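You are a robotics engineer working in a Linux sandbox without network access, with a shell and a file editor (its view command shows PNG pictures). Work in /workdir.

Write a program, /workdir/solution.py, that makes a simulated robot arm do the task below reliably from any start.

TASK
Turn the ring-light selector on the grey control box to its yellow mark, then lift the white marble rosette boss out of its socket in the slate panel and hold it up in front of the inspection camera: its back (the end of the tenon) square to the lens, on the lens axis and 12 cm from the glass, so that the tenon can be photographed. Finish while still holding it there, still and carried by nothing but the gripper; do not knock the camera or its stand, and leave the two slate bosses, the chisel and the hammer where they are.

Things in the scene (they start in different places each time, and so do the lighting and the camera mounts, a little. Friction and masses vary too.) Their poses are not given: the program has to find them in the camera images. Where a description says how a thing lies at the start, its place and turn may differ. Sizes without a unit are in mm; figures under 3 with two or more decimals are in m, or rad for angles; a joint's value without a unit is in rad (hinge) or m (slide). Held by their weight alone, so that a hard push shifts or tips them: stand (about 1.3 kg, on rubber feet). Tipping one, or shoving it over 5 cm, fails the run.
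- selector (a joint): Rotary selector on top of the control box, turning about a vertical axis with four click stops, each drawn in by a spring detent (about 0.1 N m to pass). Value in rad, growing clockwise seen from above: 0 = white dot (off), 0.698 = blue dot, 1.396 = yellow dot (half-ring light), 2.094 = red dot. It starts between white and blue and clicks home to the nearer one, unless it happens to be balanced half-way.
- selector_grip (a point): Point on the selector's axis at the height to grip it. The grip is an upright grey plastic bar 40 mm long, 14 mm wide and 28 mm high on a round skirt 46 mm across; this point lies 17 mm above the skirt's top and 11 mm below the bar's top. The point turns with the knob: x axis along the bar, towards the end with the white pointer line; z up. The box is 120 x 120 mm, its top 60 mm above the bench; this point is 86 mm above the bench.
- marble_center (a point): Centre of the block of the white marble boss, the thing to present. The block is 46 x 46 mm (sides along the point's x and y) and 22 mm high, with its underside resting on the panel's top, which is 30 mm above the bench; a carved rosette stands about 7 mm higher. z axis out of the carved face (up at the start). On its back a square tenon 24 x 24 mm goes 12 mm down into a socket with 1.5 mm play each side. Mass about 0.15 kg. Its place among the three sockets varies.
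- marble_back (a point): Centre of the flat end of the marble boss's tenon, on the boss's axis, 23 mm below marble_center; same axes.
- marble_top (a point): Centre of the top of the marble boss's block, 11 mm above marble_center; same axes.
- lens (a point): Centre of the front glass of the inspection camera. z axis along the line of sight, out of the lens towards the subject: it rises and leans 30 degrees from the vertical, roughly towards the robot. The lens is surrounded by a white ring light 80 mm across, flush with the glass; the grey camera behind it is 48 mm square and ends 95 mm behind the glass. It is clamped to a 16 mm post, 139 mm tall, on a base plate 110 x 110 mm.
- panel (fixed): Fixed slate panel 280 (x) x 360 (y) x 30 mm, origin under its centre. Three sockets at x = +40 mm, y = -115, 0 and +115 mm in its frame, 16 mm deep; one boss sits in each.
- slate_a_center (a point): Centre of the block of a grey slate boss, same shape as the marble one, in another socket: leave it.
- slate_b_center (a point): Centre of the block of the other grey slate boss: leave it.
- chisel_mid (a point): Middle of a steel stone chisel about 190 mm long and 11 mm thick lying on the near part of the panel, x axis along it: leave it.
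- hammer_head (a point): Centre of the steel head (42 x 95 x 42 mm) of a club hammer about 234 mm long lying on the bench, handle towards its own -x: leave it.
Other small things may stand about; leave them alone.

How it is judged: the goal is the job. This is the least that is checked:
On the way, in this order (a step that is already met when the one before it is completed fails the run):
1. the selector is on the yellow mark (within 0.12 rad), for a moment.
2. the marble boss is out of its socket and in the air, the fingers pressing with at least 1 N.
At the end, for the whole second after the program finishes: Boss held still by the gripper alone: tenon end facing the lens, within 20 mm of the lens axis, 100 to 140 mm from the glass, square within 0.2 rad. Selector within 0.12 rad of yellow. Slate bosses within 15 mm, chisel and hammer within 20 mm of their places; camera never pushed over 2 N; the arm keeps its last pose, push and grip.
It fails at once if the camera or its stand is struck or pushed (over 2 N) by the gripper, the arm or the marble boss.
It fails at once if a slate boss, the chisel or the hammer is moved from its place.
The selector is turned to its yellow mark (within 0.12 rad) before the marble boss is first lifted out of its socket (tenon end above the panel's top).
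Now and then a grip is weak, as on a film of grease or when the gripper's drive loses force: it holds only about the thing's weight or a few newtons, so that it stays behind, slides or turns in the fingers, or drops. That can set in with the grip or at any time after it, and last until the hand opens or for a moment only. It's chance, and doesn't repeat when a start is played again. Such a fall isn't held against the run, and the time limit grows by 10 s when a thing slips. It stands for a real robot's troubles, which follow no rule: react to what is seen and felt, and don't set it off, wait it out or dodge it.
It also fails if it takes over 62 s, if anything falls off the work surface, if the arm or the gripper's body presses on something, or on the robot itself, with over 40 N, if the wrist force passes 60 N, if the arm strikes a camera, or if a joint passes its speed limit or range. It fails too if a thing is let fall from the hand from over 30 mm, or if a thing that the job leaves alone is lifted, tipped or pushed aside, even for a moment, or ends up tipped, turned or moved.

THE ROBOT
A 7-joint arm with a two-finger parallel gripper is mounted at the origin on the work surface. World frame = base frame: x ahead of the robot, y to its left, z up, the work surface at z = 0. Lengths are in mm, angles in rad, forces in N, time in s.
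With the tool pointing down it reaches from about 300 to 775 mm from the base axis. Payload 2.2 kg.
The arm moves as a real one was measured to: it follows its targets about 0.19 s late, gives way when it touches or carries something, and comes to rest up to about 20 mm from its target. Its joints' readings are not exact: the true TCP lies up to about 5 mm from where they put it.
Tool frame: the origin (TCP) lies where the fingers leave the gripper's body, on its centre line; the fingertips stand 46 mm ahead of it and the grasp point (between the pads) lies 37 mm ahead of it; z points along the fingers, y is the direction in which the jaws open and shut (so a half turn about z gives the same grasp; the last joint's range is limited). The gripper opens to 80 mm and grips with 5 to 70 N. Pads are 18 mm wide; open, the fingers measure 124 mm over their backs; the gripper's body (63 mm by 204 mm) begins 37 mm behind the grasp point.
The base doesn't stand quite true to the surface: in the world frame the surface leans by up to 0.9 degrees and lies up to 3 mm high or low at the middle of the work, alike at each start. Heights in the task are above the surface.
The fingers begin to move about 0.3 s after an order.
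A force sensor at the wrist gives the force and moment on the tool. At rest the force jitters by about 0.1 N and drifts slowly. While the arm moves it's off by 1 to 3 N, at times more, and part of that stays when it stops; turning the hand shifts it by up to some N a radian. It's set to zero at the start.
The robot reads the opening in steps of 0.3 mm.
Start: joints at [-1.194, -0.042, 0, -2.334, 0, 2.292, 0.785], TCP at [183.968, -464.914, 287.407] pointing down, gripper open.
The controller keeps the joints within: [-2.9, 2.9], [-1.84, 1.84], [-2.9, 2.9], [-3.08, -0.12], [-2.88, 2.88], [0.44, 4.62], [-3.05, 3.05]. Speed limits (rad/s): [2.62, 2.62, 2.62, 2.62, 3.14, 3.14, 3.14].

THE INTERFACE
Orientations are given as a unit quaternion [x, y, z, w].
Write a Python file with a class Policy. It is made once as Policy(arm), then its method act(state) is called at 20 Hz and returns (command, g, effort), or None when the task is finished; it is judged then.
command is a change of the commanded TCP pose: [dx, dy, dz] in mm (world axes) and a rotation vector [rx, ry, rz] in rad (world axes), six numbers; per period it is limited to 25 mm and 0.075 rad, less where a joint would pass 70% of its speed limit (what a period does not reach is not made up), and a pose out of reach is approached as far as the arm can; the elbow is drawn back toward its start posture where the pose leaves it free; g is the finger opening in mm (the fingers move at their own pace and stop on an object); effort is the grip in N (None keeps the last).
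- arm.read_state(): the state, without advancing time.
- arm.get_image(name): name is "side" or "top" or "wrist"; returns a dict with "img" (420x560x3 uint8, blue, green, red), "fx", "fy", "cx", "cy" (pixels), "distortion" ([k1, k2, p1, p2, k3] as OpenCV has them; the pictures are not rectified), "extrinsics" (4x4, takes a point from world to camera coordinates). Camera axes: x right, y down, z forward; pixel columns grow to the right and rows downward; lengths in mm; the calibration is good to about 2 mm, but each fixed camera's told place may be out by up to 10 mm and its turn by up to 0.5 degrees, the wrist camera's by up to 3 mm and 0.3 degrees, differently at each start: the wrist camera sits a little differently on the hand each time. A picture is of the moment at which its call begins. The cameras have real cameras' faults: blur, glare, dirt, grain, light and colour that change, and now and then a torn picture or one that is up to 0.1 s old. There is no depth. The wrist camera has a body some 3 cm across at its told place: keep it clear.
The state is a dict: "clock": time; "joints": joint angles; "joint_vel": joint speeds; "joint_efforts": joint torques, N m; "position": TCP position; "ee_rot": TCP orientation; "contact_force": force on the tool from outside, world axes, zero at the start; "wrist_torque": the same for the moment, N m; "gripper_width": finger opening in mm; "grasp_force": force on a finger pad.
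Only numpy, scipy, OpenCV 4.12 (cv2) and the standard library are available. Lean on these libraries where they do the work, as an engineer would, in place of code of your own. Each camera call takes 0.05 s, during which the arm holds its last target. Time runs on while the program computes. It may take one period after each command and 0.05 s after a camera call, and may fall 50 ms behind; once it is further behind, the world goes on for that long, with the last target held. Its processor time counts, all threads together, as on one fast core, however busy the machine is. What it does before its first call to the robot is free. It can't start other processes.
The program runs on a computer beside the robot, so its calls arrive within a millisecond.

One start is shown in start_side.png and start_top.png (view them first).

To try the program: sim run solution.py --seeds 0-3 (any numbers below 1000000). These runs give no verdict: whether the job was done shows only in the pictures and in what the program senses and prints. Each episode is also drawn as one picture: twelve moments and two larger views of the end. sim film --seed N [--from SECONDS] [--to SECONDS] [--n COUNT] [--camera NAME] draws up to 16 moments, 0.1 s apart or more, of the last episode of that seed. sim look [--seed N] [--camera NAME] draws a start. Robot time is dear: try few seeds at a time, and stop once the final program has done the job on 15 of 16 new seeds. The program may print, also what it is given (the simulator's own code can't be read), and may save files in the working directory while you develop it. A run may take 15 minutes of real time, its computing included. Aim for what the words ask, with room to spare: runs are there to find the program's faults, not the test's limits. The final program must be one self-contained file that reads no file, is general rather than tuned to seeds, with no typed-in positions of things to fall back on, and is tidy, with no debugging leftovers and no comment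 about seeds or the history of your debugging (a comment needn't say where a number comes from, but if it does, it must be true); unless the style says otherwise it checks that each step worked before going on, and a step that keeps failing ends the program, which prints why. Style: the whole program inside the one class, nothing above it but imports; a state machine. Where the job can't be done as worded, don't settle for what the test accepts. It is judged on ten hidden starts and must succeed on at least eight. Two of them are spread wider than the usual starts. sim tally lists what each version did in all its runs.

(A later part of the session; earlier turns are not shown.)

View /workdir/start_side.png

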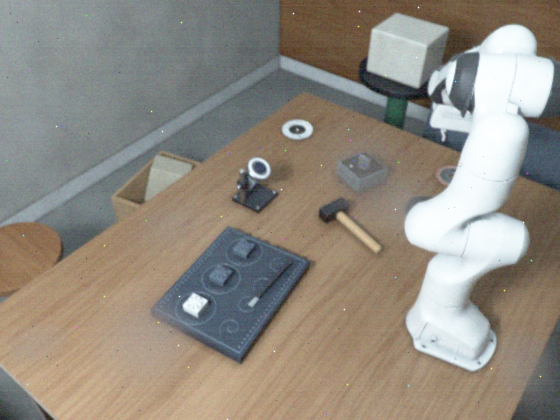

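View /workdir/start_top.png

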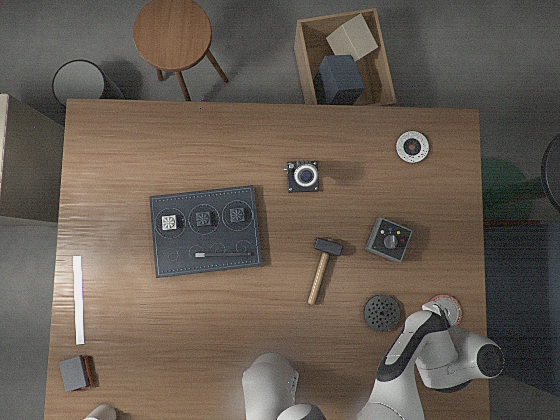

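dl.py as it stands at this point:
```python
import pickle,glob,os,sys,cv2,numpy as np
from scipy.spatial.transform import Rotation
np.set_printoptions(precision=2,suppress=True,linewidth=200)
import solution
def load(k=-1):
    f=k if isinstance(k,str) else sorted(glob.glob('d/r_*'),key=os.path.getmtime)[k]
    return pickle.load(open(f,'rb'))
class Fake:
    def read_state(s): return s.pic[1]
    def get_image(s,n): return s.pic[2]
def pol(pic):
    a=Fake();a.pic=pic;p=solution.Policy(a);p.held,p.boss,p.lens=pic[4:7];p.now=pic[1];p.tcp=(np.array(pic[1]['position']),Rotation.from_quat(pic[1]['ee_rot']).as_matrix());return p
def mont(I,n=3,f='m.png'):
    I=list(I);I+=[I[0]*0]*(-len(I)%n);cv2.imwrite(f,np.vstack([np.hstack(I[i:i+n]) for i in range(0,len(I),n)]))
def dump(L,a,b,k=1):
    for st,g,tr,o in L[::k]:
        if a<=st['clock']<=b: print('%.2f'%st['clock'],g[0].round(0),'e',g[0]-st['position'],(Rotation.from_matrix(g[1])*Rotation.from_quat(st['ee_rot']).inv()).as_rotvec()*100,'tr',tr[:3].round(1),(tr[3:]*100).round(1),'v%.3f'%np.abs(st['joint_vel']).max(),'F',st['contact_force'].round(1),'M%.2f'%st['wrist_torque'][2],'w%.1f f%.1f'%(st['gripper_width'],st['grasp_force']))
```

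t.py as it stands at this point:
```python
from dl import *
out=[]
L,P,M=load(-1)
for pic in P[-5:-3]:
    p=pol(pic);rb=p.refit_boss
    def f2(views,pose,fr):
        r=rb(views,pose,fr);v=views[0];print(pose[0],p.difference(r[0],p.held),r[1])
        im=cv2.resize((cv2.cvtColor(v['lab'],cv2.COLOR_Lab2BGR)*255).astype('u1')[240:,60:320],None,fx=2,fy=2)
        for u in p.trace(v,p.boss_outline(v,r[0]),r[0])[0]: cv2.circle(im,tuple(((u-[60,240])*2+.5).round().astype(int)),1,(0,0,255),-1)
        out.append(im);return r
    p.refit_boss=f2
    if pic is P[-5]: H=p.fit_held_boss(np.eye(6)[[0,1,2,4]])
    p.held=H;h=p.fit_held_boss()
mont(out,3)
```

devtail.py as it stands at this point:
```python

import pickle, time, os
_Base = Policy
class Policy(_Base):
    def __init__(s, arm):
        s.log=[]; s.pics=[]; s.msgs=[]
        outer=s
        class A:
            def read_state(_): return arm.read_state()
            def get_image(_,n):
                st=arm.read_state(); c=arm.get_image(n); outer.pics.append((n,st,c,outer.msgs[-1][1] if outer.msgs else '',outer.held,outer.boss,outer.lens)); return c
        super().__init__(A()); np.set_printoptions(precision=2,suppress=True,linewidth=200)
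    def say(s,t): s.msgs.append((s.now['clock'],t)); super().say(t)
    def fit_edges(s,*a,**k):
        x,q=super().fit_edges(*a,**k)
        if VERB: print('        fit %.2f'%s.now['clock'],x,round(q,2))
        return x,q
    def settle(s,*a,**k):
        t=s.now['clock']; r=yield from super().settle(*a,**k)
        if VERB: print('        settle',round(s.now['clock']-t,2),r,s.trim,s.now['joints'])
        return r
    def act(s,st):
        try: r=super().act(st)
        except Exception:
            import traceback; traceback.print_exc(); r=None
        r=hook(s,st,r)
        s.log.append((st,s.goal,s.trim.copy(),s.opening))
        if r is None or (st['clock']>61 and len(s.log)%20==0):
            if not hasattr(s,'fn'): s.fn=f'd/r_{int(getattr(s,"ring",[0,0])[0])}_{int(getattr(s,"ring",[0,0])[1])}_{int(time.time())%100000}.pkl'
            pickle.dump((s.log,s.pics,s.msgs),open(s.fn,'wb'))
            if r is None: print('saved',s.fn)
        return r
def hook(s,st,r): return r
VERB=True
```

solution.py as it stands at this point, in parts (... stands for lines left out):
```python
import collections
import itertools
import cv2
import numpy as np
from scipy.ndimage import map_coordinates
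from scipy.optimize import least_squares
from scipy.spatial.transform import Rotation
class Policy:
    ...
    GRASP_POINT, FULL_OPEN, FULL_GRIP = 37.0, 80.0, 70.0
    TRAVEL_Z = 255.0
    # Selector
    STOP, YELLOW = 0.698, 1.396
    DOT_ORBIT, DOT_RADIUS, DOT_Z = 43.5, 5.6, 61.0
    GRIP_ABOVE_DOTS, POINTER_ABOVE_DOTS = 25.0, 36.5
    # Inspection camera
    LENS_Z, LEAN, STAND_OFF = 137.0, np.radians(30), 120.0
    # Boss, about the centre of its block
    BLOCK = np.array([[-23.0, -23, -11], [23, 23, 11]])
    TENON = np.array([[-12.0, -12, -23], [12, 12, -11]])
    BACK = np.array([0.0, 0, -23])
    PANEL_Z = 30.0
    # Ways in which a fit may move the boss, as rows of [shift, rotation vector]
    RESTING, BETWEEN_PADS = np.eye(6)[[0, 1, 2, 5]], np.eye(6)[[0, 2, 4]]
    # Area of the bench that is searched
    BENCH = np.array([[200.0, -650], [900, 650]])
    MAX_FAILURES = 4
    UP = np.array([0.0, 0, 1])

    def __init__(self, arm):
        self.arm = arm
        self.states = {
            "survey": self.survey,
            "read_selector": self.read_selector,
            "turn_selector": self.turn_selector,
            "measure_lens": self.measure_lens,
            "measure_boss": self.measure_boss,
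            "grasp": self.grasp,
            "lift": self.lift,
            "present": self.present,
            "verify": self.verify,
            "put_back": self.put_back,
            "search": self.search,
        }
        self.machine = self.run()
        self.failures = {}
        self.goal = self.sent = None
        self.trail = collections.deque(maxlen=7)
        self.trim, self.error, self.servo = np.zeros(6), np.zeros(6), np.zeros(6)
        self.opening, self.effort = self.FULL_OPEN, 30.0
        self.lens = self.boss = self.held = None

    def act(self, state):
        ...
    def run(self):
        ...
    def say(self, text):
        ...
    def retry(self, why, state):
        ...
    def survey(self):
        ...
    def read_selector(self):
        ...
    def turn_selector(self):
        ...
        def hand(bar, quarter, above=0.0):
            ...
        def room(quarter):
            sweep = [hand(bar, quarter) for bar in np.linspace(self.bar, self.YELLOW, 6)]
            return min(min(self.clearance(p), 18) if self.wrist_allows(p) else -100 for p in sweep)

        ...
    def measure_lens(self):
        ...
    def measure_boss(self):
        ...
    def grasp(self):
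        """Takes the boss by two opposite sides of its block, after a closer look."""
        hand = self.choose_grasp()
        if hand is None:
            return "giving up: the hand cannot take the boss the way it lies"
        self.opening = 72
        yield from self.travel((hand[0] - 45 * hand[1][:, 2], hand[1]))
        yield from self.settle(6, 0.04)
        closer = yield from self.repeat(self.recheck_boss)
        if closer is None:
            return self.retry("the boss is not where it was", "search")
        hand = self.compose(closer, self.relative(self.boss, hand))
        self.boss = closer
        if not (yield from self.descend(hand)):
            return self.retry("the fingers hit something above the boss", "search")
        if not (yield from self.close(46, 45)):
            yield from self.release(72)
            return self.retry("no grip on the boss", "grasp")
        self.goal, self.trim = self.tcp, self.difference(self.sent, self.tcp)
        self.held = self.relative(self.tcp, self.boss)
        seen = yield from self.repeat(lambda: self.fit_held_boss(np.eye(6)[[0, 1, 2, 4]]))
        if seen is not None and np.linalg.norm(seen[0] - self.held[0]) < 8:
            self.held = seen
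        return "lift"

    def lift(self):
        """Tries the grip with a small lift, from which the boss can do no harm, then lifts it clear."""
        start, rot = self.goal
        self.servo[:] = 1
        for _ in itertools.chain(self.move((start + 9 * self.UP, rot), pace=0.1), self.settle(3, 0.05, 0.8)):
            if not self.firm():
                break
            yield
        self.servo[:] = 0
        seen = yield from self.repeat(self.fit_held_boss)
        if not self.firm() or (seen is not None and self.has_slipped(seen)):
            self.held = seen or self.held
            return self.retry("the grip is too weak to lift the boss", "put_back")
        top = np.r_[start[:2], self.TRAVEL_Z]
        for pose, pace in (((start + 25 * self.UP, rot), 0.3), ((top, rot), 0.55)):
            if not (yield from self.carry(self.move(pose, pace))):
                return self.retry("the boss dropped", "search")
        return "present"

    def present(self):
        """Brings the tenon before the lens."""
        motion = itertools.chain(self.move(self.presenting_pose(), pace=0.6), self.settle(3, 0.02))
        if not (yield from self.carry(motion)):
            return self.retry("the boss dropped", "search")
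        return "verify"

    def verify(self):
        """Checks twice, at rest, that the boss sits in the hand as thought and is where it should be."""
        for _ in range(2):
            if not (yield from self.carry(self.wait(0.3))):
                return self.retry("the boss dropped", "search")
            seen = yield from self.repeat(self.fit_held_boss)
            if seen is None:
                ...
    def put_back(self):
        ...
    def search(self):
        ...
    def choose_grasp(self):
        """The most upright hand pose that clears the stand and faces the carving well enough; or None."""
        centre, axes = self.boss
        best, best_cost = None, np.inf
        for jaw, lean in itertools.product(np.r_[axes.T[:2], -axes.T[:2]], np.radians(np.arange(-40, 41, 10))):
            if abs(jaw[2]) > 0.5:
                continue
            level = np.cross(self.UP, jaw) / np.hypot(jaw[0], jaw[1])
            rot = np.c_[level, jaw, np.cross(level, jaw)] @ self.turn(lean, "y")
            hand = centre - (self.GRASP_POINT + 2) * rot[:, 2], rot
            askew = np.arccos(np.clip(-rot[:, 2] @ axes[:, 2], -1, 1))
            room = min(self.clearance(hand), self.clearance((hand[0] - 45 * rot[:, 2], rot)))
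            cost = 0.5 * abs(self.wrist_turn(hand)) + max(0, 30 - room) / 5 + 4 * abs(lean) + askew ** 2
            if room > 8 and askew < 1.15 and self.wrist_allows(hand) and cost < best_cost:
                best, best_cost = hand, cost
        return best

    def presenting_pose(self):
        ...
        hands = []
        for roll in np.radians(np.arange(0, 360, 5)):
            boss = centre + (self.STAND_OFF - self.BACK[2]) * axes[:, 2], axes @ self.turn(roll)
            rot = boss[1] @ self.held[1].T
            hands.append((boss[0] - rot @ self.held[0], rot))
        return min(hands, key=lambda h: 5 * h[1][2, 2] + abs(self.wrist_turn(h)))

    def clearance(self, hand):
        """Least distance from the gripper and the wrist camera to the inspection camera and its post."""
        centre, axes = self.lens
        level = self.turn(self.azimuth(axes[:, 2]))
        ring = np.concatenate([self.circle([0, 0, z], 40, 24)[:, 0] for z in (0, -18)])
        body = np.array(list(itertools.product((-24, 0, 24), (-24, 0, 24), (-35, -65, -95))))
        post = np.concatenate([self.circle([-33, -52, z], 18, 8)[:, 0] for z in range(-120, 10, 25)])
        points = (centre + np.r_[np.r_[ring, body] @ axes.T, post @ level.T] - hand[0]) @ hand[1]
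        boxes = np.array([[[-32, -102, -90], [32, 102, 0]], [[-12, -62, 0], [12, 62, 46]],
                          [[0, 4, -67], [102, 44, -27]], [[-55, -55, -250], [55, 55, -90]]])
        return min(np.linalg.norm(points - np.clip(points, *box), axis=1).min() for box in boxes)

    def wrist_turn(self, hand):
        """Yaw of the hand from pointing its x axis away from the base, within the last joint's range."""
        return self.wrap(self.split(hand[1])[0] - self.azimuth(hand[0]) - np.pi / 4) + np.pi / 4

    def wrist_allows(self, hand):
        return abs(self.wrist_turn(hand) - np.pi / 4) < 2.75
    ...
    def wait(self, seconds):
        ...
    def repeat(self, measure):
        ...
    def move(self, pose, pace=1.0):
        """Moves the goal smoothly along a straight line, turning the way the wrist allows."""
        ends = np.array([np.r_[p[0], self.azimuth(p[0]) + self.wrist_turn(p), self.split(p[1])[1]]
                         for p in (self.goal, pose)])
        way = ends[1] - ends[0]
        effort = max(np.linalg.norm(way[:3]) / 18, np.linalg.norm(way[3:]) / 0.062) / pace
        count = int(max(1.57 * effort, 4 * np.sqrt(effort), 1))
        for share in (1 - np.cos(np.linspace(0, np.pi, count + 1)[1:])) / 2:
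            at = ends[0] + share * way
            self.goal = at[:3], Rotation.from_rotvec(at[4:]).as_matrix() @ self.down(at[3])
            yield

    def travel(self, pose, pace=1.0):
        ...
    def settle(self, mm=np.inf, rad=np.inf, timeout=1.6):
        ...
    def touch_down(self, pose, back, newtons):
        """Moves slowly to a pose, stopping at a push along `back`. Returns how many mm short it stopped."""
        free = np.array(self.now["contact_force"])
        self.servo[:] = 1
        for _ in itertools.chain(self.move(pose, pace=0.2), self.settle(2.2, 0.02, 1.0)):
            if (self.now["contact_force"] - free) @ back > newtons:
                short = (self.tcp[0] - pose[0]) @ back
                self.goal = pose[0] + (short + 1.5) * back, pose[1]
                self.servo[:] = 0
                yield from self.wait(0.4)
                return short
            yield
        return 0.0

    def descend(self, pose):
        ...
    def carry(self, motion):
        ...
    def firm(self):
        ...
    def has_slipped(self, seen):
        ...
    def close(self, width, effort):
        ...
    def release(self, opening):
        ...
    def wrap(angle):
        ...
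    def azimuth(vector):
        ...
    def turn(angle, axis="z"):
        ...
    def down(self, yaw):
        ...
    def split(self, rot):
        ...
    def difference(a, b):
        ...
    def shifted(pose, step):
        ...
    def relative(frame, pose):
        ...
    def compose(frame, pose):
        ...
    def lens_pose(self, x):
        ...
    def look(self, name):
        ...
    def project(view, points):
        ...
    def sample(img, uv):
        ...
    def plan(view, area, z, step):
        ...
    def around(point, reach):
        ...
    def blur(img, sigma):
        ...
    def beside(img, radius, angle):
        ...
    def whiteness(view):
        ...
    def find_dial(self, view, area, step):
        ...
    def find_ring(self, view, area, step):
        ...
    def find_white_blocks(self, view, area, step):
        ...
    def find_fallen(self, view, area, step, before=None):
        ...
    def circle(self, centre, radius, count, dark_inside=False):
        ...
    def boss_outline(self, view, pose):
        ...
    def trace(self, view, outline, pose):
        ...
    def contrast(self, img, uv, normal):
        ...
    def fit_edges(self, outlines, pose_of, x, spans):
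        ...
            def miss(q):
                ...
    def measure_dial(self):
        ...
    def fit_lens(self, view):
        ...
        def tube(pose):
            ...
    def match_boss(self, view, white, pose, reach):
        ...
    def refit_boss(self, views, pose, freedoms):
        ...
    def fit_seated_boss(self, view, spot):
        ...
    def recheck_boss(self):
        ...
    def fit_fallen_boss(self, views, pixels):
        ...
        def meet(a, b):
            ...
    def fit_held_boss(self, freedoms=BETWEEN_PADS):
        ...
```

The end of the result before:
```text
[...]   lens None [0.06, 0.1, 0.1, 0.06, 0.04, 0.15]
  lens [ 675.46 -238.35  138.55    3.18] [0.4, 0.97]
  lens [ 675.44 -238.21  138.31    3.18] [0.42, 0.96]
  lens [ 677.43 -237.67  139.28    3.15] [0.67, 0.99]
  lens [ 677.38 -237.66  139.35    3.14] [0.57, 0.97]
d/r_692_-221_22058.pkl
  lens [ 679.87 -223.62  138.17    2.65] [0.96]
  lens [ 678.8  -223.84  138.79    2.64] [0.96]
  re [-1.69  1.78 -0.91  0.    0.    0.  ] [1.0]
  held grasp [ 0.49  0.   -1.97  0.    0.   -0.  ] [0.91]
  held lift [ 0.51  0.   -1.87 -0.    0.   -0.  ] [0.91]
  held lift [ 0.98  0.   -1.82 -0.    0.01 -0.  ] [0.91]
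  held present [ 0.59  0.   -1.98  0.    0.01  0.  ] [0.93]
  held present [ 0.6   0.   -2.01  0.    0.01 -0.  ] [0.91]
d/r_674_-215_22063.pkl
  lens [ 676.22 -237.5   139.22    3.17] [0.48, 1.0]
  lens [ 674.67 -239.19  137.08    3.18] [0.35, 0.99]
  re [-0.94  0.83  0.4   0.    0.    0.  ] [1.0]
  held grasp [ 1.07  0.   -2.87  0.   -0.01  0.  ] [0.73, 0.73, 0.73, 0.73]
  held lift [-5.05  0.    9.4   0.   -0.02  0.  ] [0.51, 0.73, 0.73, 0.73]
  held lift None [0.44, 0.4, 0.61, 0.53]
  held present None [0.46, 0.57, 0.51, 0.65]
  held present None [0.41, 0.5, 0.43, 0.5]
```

```bash
cd /workdir; python3 - <<'E'
s=open('devtail.py').read()
s=s.replace("if VERB: print('        fit","if VERB>1: print('        fit").replace("VERB=True","VERB=1")
s=s.replace("        if VERB: print('        settle',round(s.now['clock']-t,2),r,s.trim,s.now['joints'])","        if VERB and a: print('        settle',round(s.now['clock']-t,2),s.difference(s.goal,s.tcp)*[1,1,1,100,100,100])")
s=s.replace("    def act(s,st):","""    def fit_held_boss(s,*a):
        h=super().fit_held_boss(*a)
        if VERB: print('        held',h and h[0],h and s.difference(h,s.held))
        return h
    def act(s,st):""")
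s=s.replace("            if r is None: print('saved',s.fn)","""            if r is None:
                print('saved',s.fn)
                if s.msgs[-1][1]=='done':
                    n,_,c=s.pics[-1][:3]; arm=s.arm
                    class B:
                        def read_state(_): return s.pics[-1][1]
                        def get_image(_,n): return c
                    s.arm=B(); x=s.fit_lens(s.look('wrist')); print('lens recheck',None if x is None else (s.lens[1].T@(x[:3]-s.lens[0]),round(s.wrap(x[3]-s.azimuth(s.lens[1][:,2])),2)),st['joints'])""")
open('devtail.py','w').write(s)
E
cat solution.py devtail.py > dev.py; sim run dev.py --seeds 26-27;python3 -c "
from dl import *
L,P,M=load(-1);t=[m[0] for m in M if m[1]=='lift'][0];dump(L,t-3.5,t+2.6,2)"
```

```text
seed 26: ran (29.72 s, 0.32 s of it while the program computed)
  peaks (forces smoothed over 0.04 s; joint_speed as a share of its limit): {'wrist_N': 9.28, 'joint_speed': 0.39}
  printed:
      0.0 s  survey
      0.3 s  read_selector
      2.9 s  selector at 0.70 rad
      2.9 s  turn_selector
            settle 0.75 [ 0.02 -0.97 -2.39 -0.26  0.59 -0.35]
            settle 1.25 [-3.31  2.03  0.5   0.66  0.41  0.2 ]
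      9.5 s  read_selector
     10.3 s  selector at 1.40 rad
     10.3 s  measure_lens
     12.9 s  measure_boss
     15.8 s  grasp
            settle 1.05 [ 0.55  0.22  1.33  0.1  -0.25 -0.1 ]
            settle 0.3 [-1.58 -1.    0.32 -0.14  0.24  0.24]
            held [-1.79 -1.85 36.96] [ 0.53 -1.55 -1.02 -0.    0.   -0.  ]
     19.9 s  lift
            settle 0.85 [-0.97 -0.24  0.44  0.17 -0.19  0.03]
            held [-1.65 -1.85 37.05] [ 0.14  0.    0.09 -0.   -0.    0.  ]
     22.7 s  present
            settle 1.15 [-1.21 -0.8  -0.66 -0.09  0.02  0.11]
     27.7 s  verify
            held [-1.63 -1.85 36.86] [ 0.16  0.   -0.1   0.    0.   -0.  ]
            held [-1.7  -1.85 36.95] [ 0.09  0.   -0.01 -0.    0.    0.  ]
     28.3 s  tenon 120 mm from the glass, 1 mm off its axis, 0.00 rad from square
     28.4 s  done
    saved d/r_629_-260_22329.pkl
    lens recheck (array([-0.6 , -1.99, -1.65]), np.float64(0.03)) [-0.28  0.15 -0.12 -2.26  0.03  2.93  0.79]
seed 27: ran (32.28 s, 0.33 s of it while the program computed)
  peaks (forces smoothed over 0.04 s; joint_speed as a share of its limit): {'wrist_N': 15.99, 'joint_speed': 0.47}
  printed:
      0.0 s  survey
      0.4 s  read_selector
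      3.8 s  selector at 0.01 rad
      3.8 s  turn_selector
            settle 0.8 [ 0.48  1.69  0.17 -0.53 -0.11  0.76]
            settle 1.25 [-0.87  1.17  2.54  0.51 -0.07 -0.34]
     13.2 s  read_selector
     14.1 s  selector at 1.40 rad
     14.1 s  measure_lens
     16.9 s  measure_boss
     19.4 s  grasp
            settle 1.1 [ 0.15  0.35  0.85 -0.04 -0.18  0.11]
            held [-1.69  1.15 37.11] [ 0.24  1.29 -2.16 -0.    0.   -0.  ]
     23.5 s  lift
            settle 0.9 [-1.98 -1.35 -0.9   0.07  0.45 -0.26]
            held [-1.5   1.15 37.29] [ 0.19  0.    0.18  0.   -0.   -0.  ]
     26.4 s  present
            settle 1.0 [-0.03  0.4   0.65 -0.08 -0.43  0.17]
     30.3 s  verify
            held [-1.31  1.15 37.16] [ 0.38  0.    0.05  0.    0.01 -0.  ]
            held [-1.37  1.15 37.2 ] [ 0.32  0.    0.09  0.    0.01 -0.  ]
     30.9 s  tenon 119 mm from the glass, 2 mm off its axis, 0.01 rad from square
     31.0 s  done
    saved d/r_650_-296_22330.pkl
    lens recheck (array([-1.33, -1.4 , -1.89]), np.float64(0.06)) [-0.46  0.21 -0.01 -2.12  0.62  2.74  0.24]
seed 26 drawn, picture: /workdir/pics/film_7_26.png
seed 27 drawn, picture: /workdir/pics/film_7_27.png
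2 run
20.08 [466.  92. 122.] e [ 19.32  -3.02 -53.33] [ -0.3    1.06 -23.01] tr [-0.6  0.4  8.1] [-0.1 -0.8 -1.8] v1.147 F [-1.1  2.6  0.7] M0.00 w71.9 f0.0
20.18 [467.  92. 118.] e [ 17.52   0.06 -37.18] [ -0.41   0.6  -14.87] tr [-0.6  0.4  8.1] [-0.1 -0.8 -1.8] v0.936 F [-1.7  1.9 -1.1] M-0.02 w71.9 f0.0
20.28 [467.  92. 118.] e [ 13.86   2.62 -20.41] [-0.53  0.02 -6.69] tr [-0.6  0.4  8.1] [-0.1 -0.8 -1.8] v0.582 F [-0.3  1.7 -0.9] M-0.03 w71.9 f0.0
20.38 [467.  92. 118.] e [10.69  3.64 -9.72] [-0.57 -0.5  -2.29] tr [-0.6  0.4  8.1] [-0.1 -0.8 -1.8] v0.258 F [-0.7  1.7 -1.5] M-0.02 w71.9 f0.0
20.48 [467.  92. 118.] e [ 8.37  3.5  -5.56] [-0.53 -0.73 -0.57] tr [0.4 0.9 7.7] [-0.1 -0.9 -1.7] v0.104 F [ 0.1  1.9 -1. ] M-0.01 w71.9 f0.0
20.58 [467.  92. 118.] e [ 6.81  2.96 -5.65] [-0.49 -0.55  0.06] tr [2.  1.6 5.9] [-0.3 -1.1 -1.5] v0.046 F [-0.5  1.7  0.2] M-0.00 w71.9 f0.0
20.68 [467.  92. 118.] e [ 5.49  2.23 -6.53] [-0.46 -0.25  0.23] tr [3.4 2.1 3.5] [-0.4 -1.  -1.4] v0.052 F [-0.   2.2  0.4] M0.01 w71.9 f0.0
20.78 [467.  92. 118.] e [ 4.51  1.47 -7.05] [-0.41 -0.05  0.23] tr [4.5 2.4 1.1] [-0.5 -1.  -1.3] v0.052 F [-0.6  1.1  0.2] M-0.00 w71.9 f0.0
20.88 [467.  92. 118.] e [ 3.75  0.83 -6.52] [-0.34 -0.01  0.19] tr [ 5.4  2.4 -0.9] [-0.6 -1.  -1.2] v0.050 F [-0.3  1.5  0.2] M0.01 w71.9 f0.0
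20.98 [467.  92. 118.] e [ 2.93  0.45 -4.84] [-0.26 -0.04  0.14] tr [ 6.1  2.4 -1.9] [-0.7 -1.  -1.2] v0.076 F [-0.7  1.2  0.4] M0.01 w71.9 f0.0
21.08 [467.  92. 118.] e [ 2.08  0.35 -2.57] [-0.18 -0.1   0.11] tr [ 6.5  2.5 -2. ] [-0.7 -1.1 -1.2] v0.080 F [-0.6  2.2 -0.4] M-0.00 w71.9 f0.0
21.18 [467.  92. 118.] e [ 1.21  0.37 -0.56] [-0.12 -0.16  0.1 ] tr [ 6.6  2.6 -1.5] [-0.7 -1.1 -1.1] v0.063 F [ 0.1  1.5 -0.2] M0.00 w71.9 f0.0
21.28 [467.  92. 118.] e [0.47 0.36 0.64] [-0.07 -0.19  0.11] tr [ 6.5  2.7 -0.9] [-0.7 -1.2 -1.1] v0.031 F [-0.3  1.7  0.3] M0.00 w71.9 f0.0
21.43 [467.  92. 117.] e [-0.34  0.24 -0.49] [ 0.   -0.1   0.08] tr [ 6.2  2.8 -0.6] [-0.7 -1.2 -1.1] v0.024 F [-0.2  1.4  0.2] M0.00 w71.9 f0.0
21.53 [467.  92. 113.] e [-0.7   0.18 -4.11] [ 0.03 -0.03  0.07] tr [ 5.9  2.7 -0.7] [-0.7 -1.2 -1.1] v0.018 F [-0.1  2.1  0.2] M0.00 w71.9 f0.0
21.63 [467.  92. 108.] e [-0.89  0.31 -9.32] [0.06 0.01 0.1 ] tr [ 5.7  2.6 -1.5] [-0.7 -1.2 -1.1] v0.023 F [-0.1  2.   0.2] M0.00 w71.9 f0.0
21.73 [467.  92. 102.] e [ -1.09   0.55 -14.63] [0.06 0.13 0.15] tr [ 5.4  2.6 -3.1] [-0.7 -1.1 -1.1] v0.077 F [-0.3  2.3  0.8] M0.01 w71.9 f0.0
21.83 [467.  93.  94.] e [ -1.01   0.75 -18.13] [0.03 0.23 0.2 ] tr [ 5.2  2.7 -5.1] [-0.7 -1.  -1.1] v0.141 F [0.6 1.5 1. ] M0.00 w71.9 f0.0
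21.93 [467.  93.  87.] e [ -0.29   0.93 -18.57] [-0.02  0.22  0.24] tr [ 5.5  2.8 -6.5] [-0.7 -0.9 -1.1] v0.201 F [-0.7  1.1  0.5] M0.01 w71.9 f0.0
22.03 [466.  93.  81.] e [  0.97   1.06 -15.99] [-0.05  0.09  0.24] tr [ 6.3  3.  -7. ] [-0.7 -0.9 -1. ] v0.242 F [0.2 0.3 0.4] M0.01 w71.9 f0.0
22.13 [466.  94.  77.] e [  1.81   0.99 -11.29] [-0.06 -0.1   0.2 ] tr [ 7.3  3.1 -6.4] [-0.7 -1.  -1. ] v0.252 F [-1.2  2.1  0.2] M0.02 w71.9 f0.0
22.23 [466.  94.  74.] e [ 1.69  0.69 -5.55] [-0.03 -0.24  0.13] tr [ 7.8  3.2 -5.2] [-0.7 -1.2 -1. ] v0.221 F [-0.5  2.  -0.5] M0.01 w71.9 f0.0
22.33 [466.  94.  76.] e [0.71 0.26 1.5 ] [ 0.   -0.28  0.09] tr [ 7.9  3.2 -4.4] [-0.7 -1.2 -1. ] v0.099 F [-17.5   0.7  53.9] M-0.62 w71.9 f30.3
22.43 [466.  94.  76.] e [0.47 0.25 1.25] [ 0.12 -0.23  0.46] tr [ 7.9  3.2 -4.4] [-0.7 -1.2 -1. ] v0.021 F [-3.4  0.9  4.8] M-0.11 w71.9 f2.4
22.53 [466.  94.  76.] e [0.48 0.21 1.26] [ 0.17 -0.22  0.43] tr [ 7.9  3.2 -4.4] [-0.7 -1.2 -1. ] v0.012 F [-3.4  1.1  4.5] M-0.12 w71.9 f2.0
22.63 [466.  94.  76.] e [0.49 0.19 1.28] [ 0.21 -0.22  0.41] tr [ 7.9  3.2 -4.4] [-0.7 -1.2 -1. ] v0.012 F [-3.4  1.4  3.9] M-0.13 w71.9 f1.9
22.73 [466.  94.  76.] e [0.5  0.17 1.27] [ 0.24 -0.21  0.38] tr [ 7.9  3.2 -4.4] [-0.7 -1.2 -1. ] v0.011 F [-3.3  0.9  3.5] M-0.12 w71.9 f1.8
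22.83 [466.  94.  76.] e [0.5  0.14 1.28] [ 0.28 -0.2   0.36] tr [ 7.9  3.2 -4.4] [-0.7 -1.2 -1. ] v0.010 F [-3.5  1.2  3.4] M-0.12 w71.9 f1.6
22.93 [466.  94.  76.] e [0.51 0.13 1.28] [ 0.31 -0.2   0.34] tr [ 7.9  3.2 -4.4] [-0.7 -1.2 -1. ] v0.011 F [-2.8  1.3  2.7] M-0.09 w71.9 f1.3
23.03 [466.  94.  76.] e [0.51 0.11 1.29] [ 0.35 -0.19  0.31] tr [ 7.9  3.2 -4.4] [-0.7 -1.2 -1. ] v0.012 F [-2.3  1.4  1.9] M-0.07 w71.9 f1.1
23.13 [466.  94.  76.] e [-0.24  0.18  1.23] [ 0.37 -0.07  0.34] tr [ 7.9  3.2 -4.4] [-0.7 -1.2 -1. ] v0.034 F [0.4 1.7 0.6] M0.01 w65.8 f0.0
23.23 [466.  94.  76.] e [-1.14  0.42  1.31] [0.4  0.03 0.39] tr [ 7.9  3.2 -4.4] [-0.7 -1.2 -1. ] v0.020 F [-0.   1.1  1. ] M-0.01 w56.3 f0.4
23.33 [466.  94.  76.] e [-1.61  0.74  1.36] [0.43 0.09 0.45] tr [ 7.9  3.2 -4.4] [-0.7 -1.2 -1. ] v0.012 F [-0.5  1.1  1.4] M0.03 w46.2 f0.5
23.43 [466.  94.  76.] e [-1.67  0.73  1.35] [0.46 0.1  0.44] tr [ 7.9  3.2 -4.4] [-0.7 -1.2 -1. ] v0.010 F [-0.7  1.5  1.5] M0.00 w45.9 f45.0
23.53 [468.  93.  75.] e [0.   0.   0.34] [ 0. -0. -0.] tr [ 5.9  4.  -2.8] [-0.1 -1.1 -0.5] v0.010 F [-0.4  1.6  1.4] M0.00 w45.9 f45.0
23.68 [468.  93.  77.] e [ 0.   -0.04  2.79] [ 0.04  0.01 -0.03] tr [ 5.6  4.1 -2.5] [-0.  -1.1 -0.5] v0.005 F [-0.4  1.7  1. ] M0.00 w45.9 f45.0
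23.78 [468.  93.  81.] e [ 0.   -0.11  6.23] [ 0.04  0.01 -0.04] tr [ 5.6  4.1 -2. ] [-0.  -1.1 -0.5] v0.001 F [-0.4  1.8 -0.2] M0.02 w45.9 f45.0
23.88 [468.  93.  83.] e [-0.05 -0.18  8.63] [ 0.04  0.02 -0.06] tr [ 5.8  3.9 -0.5] [-0.1 -1.1 -0.6] v0.003 F [-0.3  1.6 -1.1] M0.01 w45.9 f45.0
23.98 [468.  93.  83.] e [-0.21 -0.44  8.85] [ 0.03  0.06 -0.1 ] tr [5.7 3.7 2.2] [-0.1 -1.  -0.6] v0.009 F [-0.4  1.9 -1.6] M0.00 w45.9 f45.0
24.08 [468.  93.  83.] e [-0.89 -0.85  8.45] [ 0.    0.2  -0.16] tr [5.2 3.3 5.2] [-0.1 -0.9 -0.7] v0.019 F [-0.8  1.8 -1.8] M0.01 w45.9 f45.0
24.18 [468.  93.  83.] e [-1.86 -1.11  7.83] [-0.04  0.41 -0.17] tr [4.3 2.8 7.8] [-0.1 -0.7 -0.8] v0.013 F [-0.4  2.1 -1.8] M0.02 w45.9 f45.0
24.28 [468.  93.  83.] e [-2.11 -1.44  7.29] [-0.05  0.51 -0.24] tr [ 3.5  2.3 10. ] [-0.1 -0.5 -0.8] v0.013 F [-2.3  1.4 -2.2] M0.04 w45.9 f45.0
24.38 [468.  93.  83.] e [-2.15 -1.43  6.69] [-0.03  0.44 -0.24] tr [ 2.8  1.8 11.9] [-0.1 -0.4 -0.9] v0.036 F [-2.3  2.4 -2.2] M0.04 w45.9 f45.0
24.48 [468.  93.  83.] e [-2.23 -1.44  5.32] [ 0.02  0.32 -0.24] tr [ 2.   1.4 13.2] [-0.1 -0.3 -1. ] v0.064 F [-2.2  2.3 -2.2] M0.03 w45.9 f45.0
24.58 [468.  93.  83.] e [-2.31 -1.48  3.44] [ 0.08  0.17 -0.26] tr [ 1.3  0.9 13.7] [-0.  -0.3 -1.1] v0.058 F [-2.6  2.4 -2. ] M0.04 w45.9 f45.0
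24.68 [468.  93.  83.] e [-2.27 -1.49  1.53] [ 0.1   0.18 -0.27] tr [ 0.6  0.4 13.6] [ 0.  -0.3 -1.2] v0.054 F [-2.1  2.6 -1.8] M0.04 w45.9 f45.0
24.78 [468.  93.  83.] e [-2.12 -1.44  0.03] [ 0.09  0.33 -0.27] tr [-0.1 -0.1 13.1] [ 0.  -0.1 -1.3] v0.039 F [-1.3  2.7 -1.6] M0.03 w45.9 f45.0
24.88 [468.  93.  84.] e [-1.98 -1.35  0.17] [ 0.07  0.45 -0.26] tr [-0.4 -0.3 12.8] [ 0.  -0.  -1.3] v0.020 F [-1.5  2.3 -1.8] M0.01 w45.9 f45.0
25.03 [468.  93.  91.] e [-1.76 -0.9   6.84] [ 0.1   0.46 -0.19] tr [-0.4 -0.3 12.8] [ 0.  -0.  -1.3] v0.004 F [-0.9  2.7 -1.6] M0.02 w45.9 f45.0
25.13 [468.  93.  98.] e [-1.75 -0.71 13.4 ] [ 0.12  0.43 -0.16] tr [-0.4 -0.3 12.8] [ 0.  -0.  -1.3] v0.045 F [-0.9  2.5 -2. ] M0.02 w45.9 f45.0
25.23 [468.  93. 100.] e [-2.07 -0.51 12.46] [ 0.2   0.31 -0.13] tr [-0.4 -0.3 12.8] [ 0.  -0.  -1.3] v0.116 F [-0.8  2.3 -2.9] M-0.00 w45.9 f45.0
25.33 [468.  93. 105.] e [-3.69 -0.05 11.81] [ 0.25  0.61 -0.  ] tr [-0.4 -0.3 12.8] [ 0.  -0.  -1.3] v0.158 F [ 0.   1.4 -1.5] M0.00 w45.9 f45.0
25.43 [468.  93. 115.] e [-5.03  0.25 15.96] [0.28 0.9  0.08] tr [-0.4 -0.3 12.8] [ 0.  -0.  -1.3] v0.140 F [ 0.1  1.9 -1.3] M0.00 w45.9 f45.0
25.53 [468.  93. 130.] e [-5.46  0.35 24.96] [0.34 0.91 0.11] tr [-0.4 -0.3 12.8] [ 0.  -0.  -1.3] v0.159 F [-0.2  1.8 -1.6] M0.00 w45.9 f45.0
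25.63 [468.  93. 147.] e [-5.81  0.48 35.59] [0.45 0.72 0.18] tr [-0.4 -0.3 12.8] [ 0.  -0.  -1.3] v0.249 F [-0.8  1.  -2.6] M-0.00 w45.9 f45.0
25.73 [468.  93. 167.] e [-6.64  0.63 44.44] [0.6  0.51 0.3 ] tr [-0.4 -0.3 12.8] [ 0.  -0.  -1.3] v0.355 F [-0.6  1.7 -2.9] M0.01 w45.9 f45.0
25.83 [468.  93. 187.] e [-7.59  0.83 49.49] [0.76 0.38 0.45] tr [-0.4 -0.3 12.8] [ 0.  -0.  -1.3] v0.451 F [ 0.4  0.9 -2. ] M0.01 w45.9 f45.0
25.93 [468.  93. 207.] e [-8.19  1.15 50.1 ] [0.92 0.36 0.64] tr [-0.4 -0.3 12.8] [ 0.  -0.  -1.3] v0.514 F [-0.5  2.  -2.8] M-0.00 w45.9 f45.0
26.03 [468.  93. 225.] e [-7.98  1.63 46.57] [1.06 0.44 0.83] tr [-0.4 -0.3 12.8] [ 0.  -0.  -1.3] v0.542 F [ 0.4  0.8 -2.6] M0.01 w45.9 f45.0
26.13 [468.  93. 239.] e [-6.79  2.24 39.71] [1.17 0.6  1.01] tr [-0.4 -0.3 12.8] [ 0.  -0.  -1.3] v0.520 F [-0.5  0.7 -2.5] M0.01 w45.9 f45.0
```

```bash
cd /workdir; python3 - <<'E'
s=open('solution.py').read()
s=s.replace('''    # Boss, about the centre of its block
    BLOCK = np.array([[-23.0, -23, -11], [23, 23, 11]])''','''    # Boss, about the centre of its block; rounded edges make the block look a little under size
    BLOCK = np.array([[-22.75, -22.75, -10.8], [22.75, 22.75, 10.8]])''')
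s=s.replace("(self.GRASP_POINT + 2) * rot","(self.GRASP_POINT + 3.5) * rot")
s=s.replace('''        for _ in itertools.chain(self.move(pose, pace=0.2), self.settle(2.2, 0.02, 1.0)):
''','''        approach = [self.move(pose, pace=0.06), self.settle(2.5, 0.02, 0.8)]
        if (self.goal[0] - pose[0]) @ back > 12:
            approach.insert(0, self.move((pose[0] + 8 * back, pose[1]), pace=0.22))
        for _ in itertools.chain(*approach):
''')
open('solution.py','w').write(s)
E
cat > droptail.py <<'E'

_B2=Policy
class Policy(_B2):
    drops=0; t0=None
    def read_selector(s):
        yield
        s.goal=s.goal; return "measure_lens"
def hook(s,st,r):
    if r is None: return r
    if s.msgs[-1][1] in DROP_STATE and s.t0 is None and s.drops<NDROP and st['clock']-s.msgs[-1][0]>DELAYS[(s.drops+int(s.ring[0]))%len(DELAYS)]:
        s.t0=st['clock']; s.drops+=1; print('DROP',st['position'])
    if s.t0 is not None:
        if st['clock']-s.t0<.2: return r[0],50,r[2]
        if st['clock']-s.t0>3: s.t0=None
    return r
DROP_STATE=('present',);NDROP=3;DELAYS=[.3,1.2,2.,2.8];VERB=0
E
cat solution.py devtail.py droptail.py > dev.py; sim run dev.py --seeds 3-4
```

```text
seed 3: stopped at 62.00 s: out of time (62.0 s, 3.82 s of it while the program computed)
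  peaks (forces smoothed over 0.04 s; joint_speed as a share of its limit): {'wrist_N': 9.95, 'joint_speed': 0.71}
  printed:
      0.0 s  survey
      0.4 s  read_selector
      0.6 s  measure_lens
      4.0 s  measure_boss
      6.5 s  grasp
     10.3 s  lift
     13.1 s  present
    DROP [567.54 245.98 261.18]
     14.1 s  the boss dropped
     14.1 s  search
     16.6 s  the boss lies tilted by 47 degrees
     16.6 s  grasp
     22.4 s  lift
     25.0 s  present
    DROP [647.61 155.83 264.23]
     26.9 s  the boss dropped
     26.9 s  search
     30.1 s  the boss lies tilted by 17 degrees
     30.1 s  grasp
     35.8 s  lift
     37.2 s  the grip is too weak to lift the boss
     37.2 s  put_back
     39.4 s  grasp
     43.4 s  lift
     46.4 s  present
    DROP [ 568.57 -174.82  301.52]
     49.1 s  the boss dropped
     49.1 s  search
     52.3 s  the boss lies tilted by 6 degrees
     52.3 s  grasp
     60.0 s  lift
seed 4: stopped at 72.00 s: out of time (72.0 s, 3.24 s of it while the program computed)
  peaks (forces smoothed over 0.04 s; joint_speed as a share of its limit): {'wrist_N': 10.68, 'joint_speed': 0.48}
  printed:
      0.0 s  survey
      0.4 s  read_selector
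      0.6 s  measure_lens
      4.1 s  measure_boss
      5.9 s  grasp
      9.7 s  lift
     12.6 s  present
    DROP [ 597.71 -123.39  291.88]
     14.5 s  the boss dropped
     14.5 s  search
     16.9 s  the boss lies tilted by 44 degrees
     16.9 s  grasp
     26.2 s  lift
     26.4 s  the grip is too weak to lift the boss
     26.4 s  put_back
     30.0 s  grasp
     34.6 s  no grip on the boss
     34.6 s  grasp
     38.6 s  lift
     41.9 s  present
    DROP [ 618.43 -223.34  265.07]
     44.6 s  the boss dropped
     44.6 s  search
     49.0 s  the boss lies tilted by 5 degrees
     49.0 s  grasp
     57.3 s  the fingers hit something above the boss
     57.3 s  search
     63.7 s  the boss lies tilted by 5 degrees
     63.7 s  grasp
seed 3 drawn, picture: /workdir/pics/film_9_3.png
seed 4 drawn, picture: /workdir/pics/film_9_4.png
2 run
```

```bash
cd /workdir; cat > show.py <<'E'
from dl import *
out=[]
for f in sys.argv[1:]:
  L,P,M=load(int(f) if f[0]=='-' else f)
  for i,pic in enumerate(P):
    if pic[0]!='wrist' or pic[3] not in('search','grasp','verify') or pic[1]['clock']<12: continue
    p=pol(pic);v=p.look('w');im=(cv2.cvtColor(v['lab'],cv2.COLOR_Lab2BGR)*255).astype('u1')
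    nx=[q for q in P[i+1:] if q[3]!='search'] or [pic]
    ps=p.compose(p.tcp,nx[0][4] or p.held) if p.held else nx[0][5]
    o=p.boss_outline(v,ps)
    if len(o):
      for u in p.trace(v,o,ps)[0]: cv2.circle(im,tuple(u.round().astype(int)),1,(0,0,255),-1)
    c=np.clip(p.project(v,ps[0]),[140,105],[420,315]).astype(int);im=im[c[1]-105:c[1]+105,c[0]-140:c[0]+140].copy()
    cv2.putText(im,f"{i} {pic[1]['clock']:.1f} {pic[3]} z{ps[0][2]:.0f}",(2,14),0,.5,(0,255,0),1);out.append(im)
mont(out,7)
E
ls -t d | head -3; python3 show.py -2 -1
```

View /workdir/m.png

View /workdir/pics/film_9_4.png

```text
r_689_-218_22413.pkl
r_650_-296_22330.pkl
r_629_-260_22329.pkl
```

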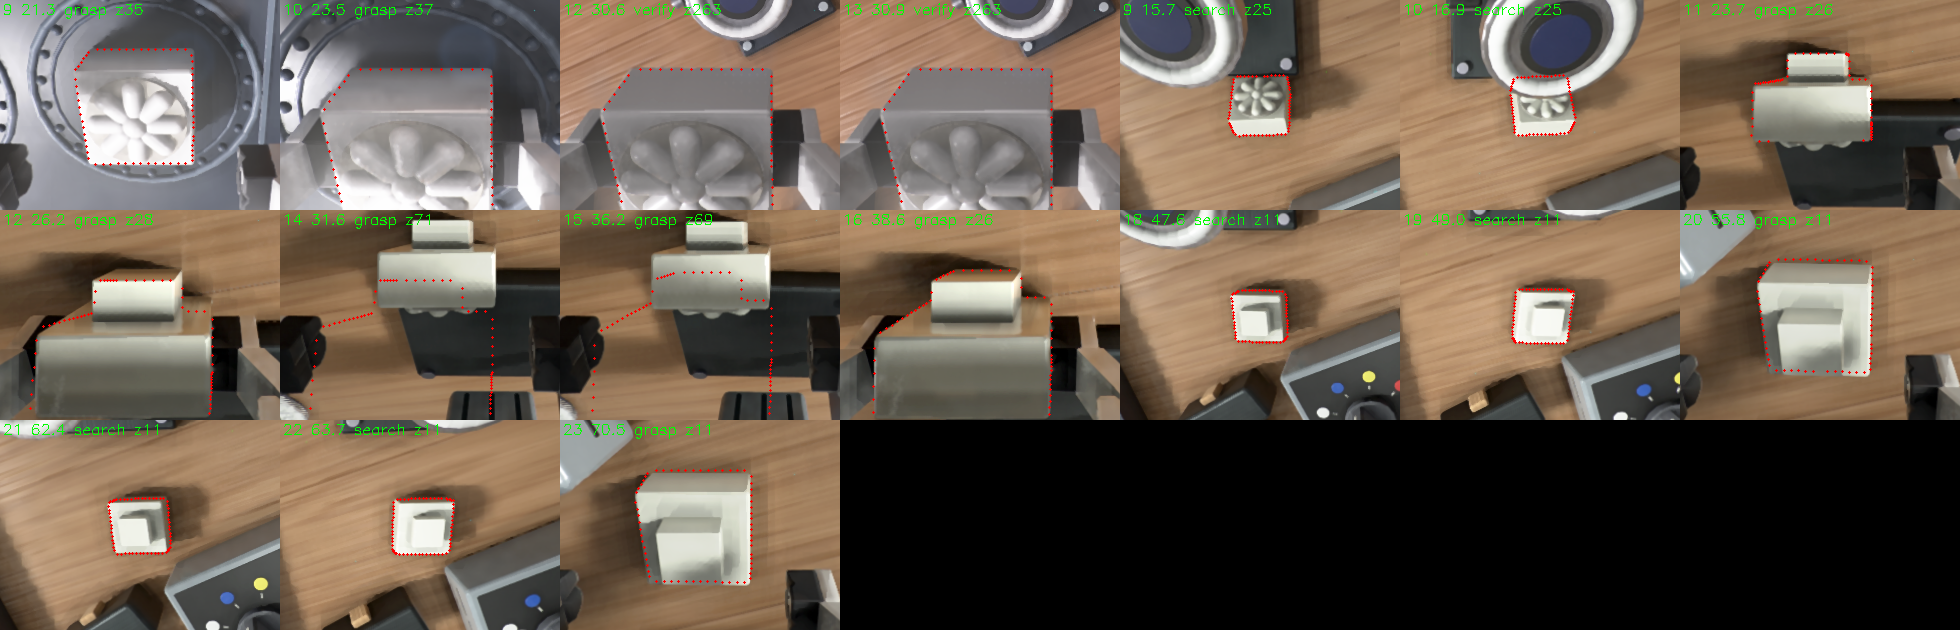

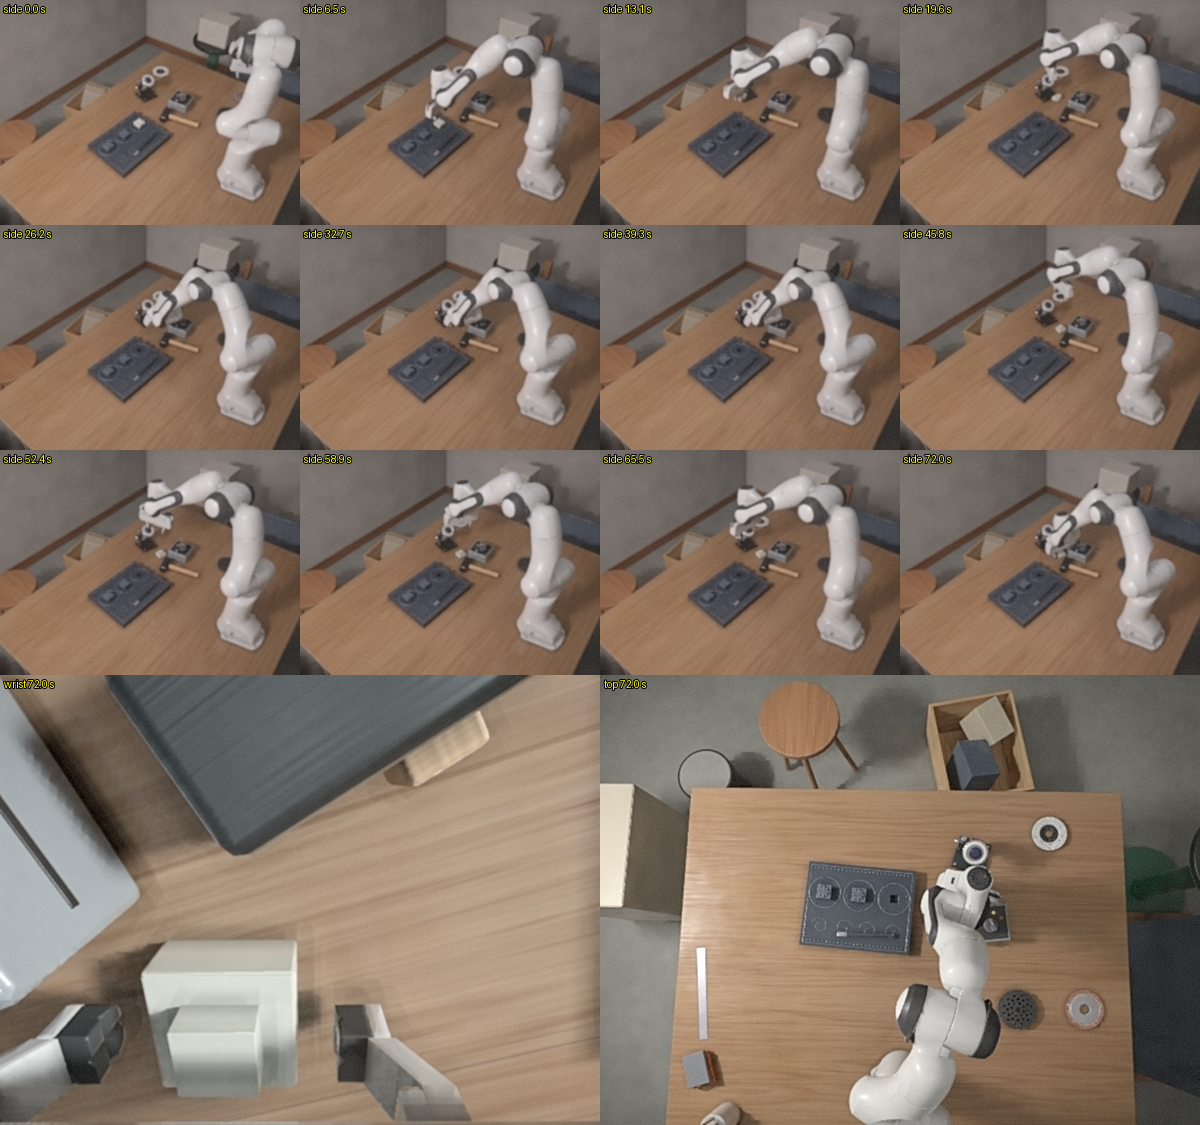

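```bash
cd /workdir; python3 - <<'E'
s=open('solution.py').read()
def between(a,b,new):
    global s
    i=s.index(a);j=s.index(b,i) if b else len(s);s=s[:i]+new+s[j:]
s=s.replace('''            "lift": self.lift,
''','''            "grip": self.grip,
            "regrip": self.regrip,
            "lift": self.lift,
''')
between('''        if not (yield from self.descend(hand)):
            return self.retry("the fingers hit something above the boss"''','''        top = np.r_[start[:2]''','''        if not (yield from self.descend(hand)):
            self.blocked.append(hand[1][:, 1])
            return self.retry("the fingers hit something beside the boss", "search")
        return "grip"

    def grip(self):
        """Closes the fingers on the boss and notes how it sits between them."""
        firm = yield from self.close(46, 45)
        self.goal, self.trim = self.tcp, self.difference(self.sent, self.tcp)
        self.grip_pose = self.tcp
        if not firm:
            return self.retry("no firm grip on the boss", "regrip")
        self.held = self.relative(self.tcp, self.boss)
        seen = yield from self.repeat(lambda: self.fit_held_boss(self.JUST_GRIPPED))
        if seen is not None and np.linalg.norm(seen[0] - self.held[0]) < 8:
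            self.held = seen
        return "lift"

    def regrip(self):
        """Lowers the hand to where it gripped and opens it; grips there again if the boss lies as before."""
        if self.tcp[0][2] > self.grip_pose[0][2] + 1.5:
            yield from self.touch_down(self.grip_pose, self.UP, 5)
        else:
            self.goal, self.trim = self.tcp, np.clip(self.difference(self.sent, self.tcp), -40, [40, 40, 2, 1, 1, 1])
        yield from self.release(72)
        self.held = None
        seen = yield from self.repeat(self.recheck_boss)
        in_reach = np.linalg.norm(self.tcp[0] - self.grip_pose[0]) < 4.5
        return "grip" if in_reach and seen is not None and np.linalg.norm(seen[0] - self.boss[0]) < 5 else "grasp"

    def lift(self):
        """Tries the grip with a small lift, from which a slip does no harm, then lifts the boss clear."""
        start, rot = self.goal
        self.servo[:] = 1
        for _ in itertools.chain(self.move((start + 9 * self.UP, rot), pace=0.1), self.settle(3, 0.05, 0.8)):
            if not self.firm():
                break
            yield
        self.servo[:] = 0
        if not self.firm():
            return self.retry("the grip on the boss lost its force", "regrip")
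        seen = yield from self.repeat(self.fit_held_boss)
        if seen is not None and self.has_slipped(seen):
            return self.retry("the boss stayed behind", "regrip")
''')
s=s.replace('''        else:
            self.goal, self.trim = self.tcp, np.clip(self.difference(self.sent, self.tcp), -40, [40, 40, 2, 1, 1, 1])
''','''        else:
            self.goal = self.grip_pose
''')
s=s.replace("    RESTING, BETWEEN_PADS = np.eye(6)[[0, 1, 2, 5]], np.eye(6)[[0, 2, 4]]","    RESTING, JUST_GRIPPED, BETWEEN_PADS = np.eye(6)[[0, 1, 2, 5]], np.eye(6)[[0, 1, 2, 4]], np.eye(6)[[0, 2, 4]]")
s=s.replace("        self.lens = self.boss = self.held = None\n","        self.lens = self.boss = self.held = None\n        self.blocked = []\n")
s=s.replace('''            if room > 8 and askew''','''            cost += 3 * sum(abs(jaw @ tried) > 0.8 for tried in self.blocked)
            if room > 8 and askew''')
s=s.replace("room = min(self.clearance(hand), self.clearance((hand[0] - 45 * rot[:, 2], rot)))","room = min(self.clearance((hand[0] - back * rot[:, 2], rot), obstacles) for back in (0, 45, 90))")
s=s.replace('''        centre, axes = self.boss
        best, best_cost''','''        centre, axes = self.boss
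        obstacles = np.r_[self.stand_points(), self.box_points()]
        best, best_cost''')
s=s.replace("min(self.clearance(p), 18)","min(self.clearance(p, self.stand_points()), 18)")
between('    def clearance(','    def wrist_turn','''    def stand_points(self):
        """Points on the inspection camera and round its post."""
        centre, axes = self.lens
        ring = np.concatenate([self.circle([0, 0, z], 40, 24)[:, 0] for z in (0, -18)])
        body = np.array(list(itertools.product((-24, 0, 24), (-24, 0, 24), (-35, -65, -95))))
        post = np.concatenate([self.circle([-33, -52, z], 18, 8)[:, 0] for z in range(-120, 10, 25)])
        return centre + np.r_[np.r_[ring, body] @ axes.T, post @ self.turn(self.azimuth(axes[:, 2])).T]

    def box_points(self):
        """Points on the control box and round its selector."""
        across = np.linspace(-60, 60, 9)
        box = np.array(list(itertools.product(across, across, (0, -25, -50))))
        knob = self.circle([0, 0, self.POINTER_ABOVE_DOTS], 22, 12)[:, 0]
        return self.dial[:3] + np.r_[box, knob] @ self.turn(self.dial[3] - 1.5 * self.STOP).T

    def clearance(self, hand, points):
        """Least distance from the points to the gripper's body, its fingers, the wrist camera and the wrist."""
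        points = (points - hand[0]) @ hand[1]
        boxes = np.array([[[-32, -102, -90], [32, 102, 0]], [[-12, -62, 0], [12, 62, 46]],
                          [[0, 4, -67], [102, 44, -27]], [[-55, -55, -250], [55, 55, -90]]])
        return min(np.linalg.norm(points - np.clip(points, *box), axis=1).min() for box in boxes)

''')
between("        effort = max(np.linalg.norm(way","            at = ends",'''        periods = max(np.linalg.norm(way[:3]) / 18, np.linalg.norm(way[3:]) / 0.062) / pace
        ramp = np.hanning(int(np.clip(3 * np.sqrt(periods), 2, 12)) + 2)[1:-1]
        speed = np.convolve(np.ones(int(periods) + 1), ramp)
        for share in np.cumsum(speed) / speed.sum():
''')
s=s.replace('''    def fit_held_boss(''','''    def shows_carving(self, view, pose):
        """How well the boss's upper face matches the rosette's eight petals, from -1 to 1."""
        petals = np.concatenate([self.circle([0, 0, 15], r, 64)[None, :, 0] for r in (11, 13, 15)])
        light = self.sample(view["lab"][..., 0], self.project(view, petals @ pose[1].T + pose[0]))
        spectrum = np.abs(np.fft.rfft(np.nan_to_num(light).mean(axis=0)))
        return spectrum[8] / (np.linalg.norm(spectrum[3:14]) + 1e-9)

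    def fit_held_boss(''')
open('solution.py','w').write(s)
s=open('devtail.py').read()
s=s.replace("(st['clock']>61 and len(s.log)%20==0)","(st['clock']>59.5 and len(s.log)%40==0)")
open('devtail.py','w').write(s)
E
cat > t.py <<'E'
from dl import *
for f in sorted(glob.glob('d/r_*'),key=os.path.getmtime):
  L,P,M=load(f);print(f)
  for i,pic in enumerate(P):
    if pic[3] in('search','measure_boss','grasp') and not pic[4]:
      nx=[q for q in P[i:] if q[3]=='grasp']
      if nx: p=pol(pic);print('  ',i,pic[3],nx[0][5][0],nx[0][5][1][2,2].round(2),p.shows_carving(p.look('w'),nx[0][5]).round(2))
E
python3 t.py
```

```text
d/r_674_-215_21847.pkl
d/r_692_-221_22058.pkl
   8 measure_boss [622.48 187.18  36.99] 1.0 0.82
   9 grasp [622.48 187.18  36.99] 1.0 0.35
d/r_674_-215_22063.pkl
   8 measure_boss [549.52  29.48  38.63] 1.0 0.81
   9 grasp [549.52  29.48  38.63] 1.0 0.76
d/r_629_-260_22329.pkl
   8 measure_boss [593.32 293.94  33.18] 1.0 0.77
   9 grasp [593.32 293.94  33.18] 1.0 0.49
d/r_650_-296_22330.pkl
   8 measure_boss [467.49  91.59  34.11] 1.0 0.84
   9 grasp [467.49  91.59  34.11] 1.0 0.49
d/r_689_-218_22413.pkl
   5 measure_boss [563.42  27.98  39.13] 1.0 0.78
   6 grasp [563.42  27.98  39.13] 1.0 0.59
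   9 search [ 635.86 -232.4    25.13] 0.71 0.67
   10 search [ 635.86 -232.4    25.13] 0.71 0.27
   11 grasp [ 635.86 -232.4    25.13] 0.71 0.04
   18 search [ 583.25 -208.54   10.57] 1.0 0.1
   19 search [ 583.25 -208.54   10.57] 1.0 0.08
   20 grasp [ 583.25 -208.54   10.57] 1.0 0.26
   21 search [ 583.97 -208.3    11.44] 1.0 0.08
   22 search [ 583.97 -208.3    11.44] 1.0 0.04
   23 grasp [ 583.97 -208.3    11.44] 1.0 0.05
```

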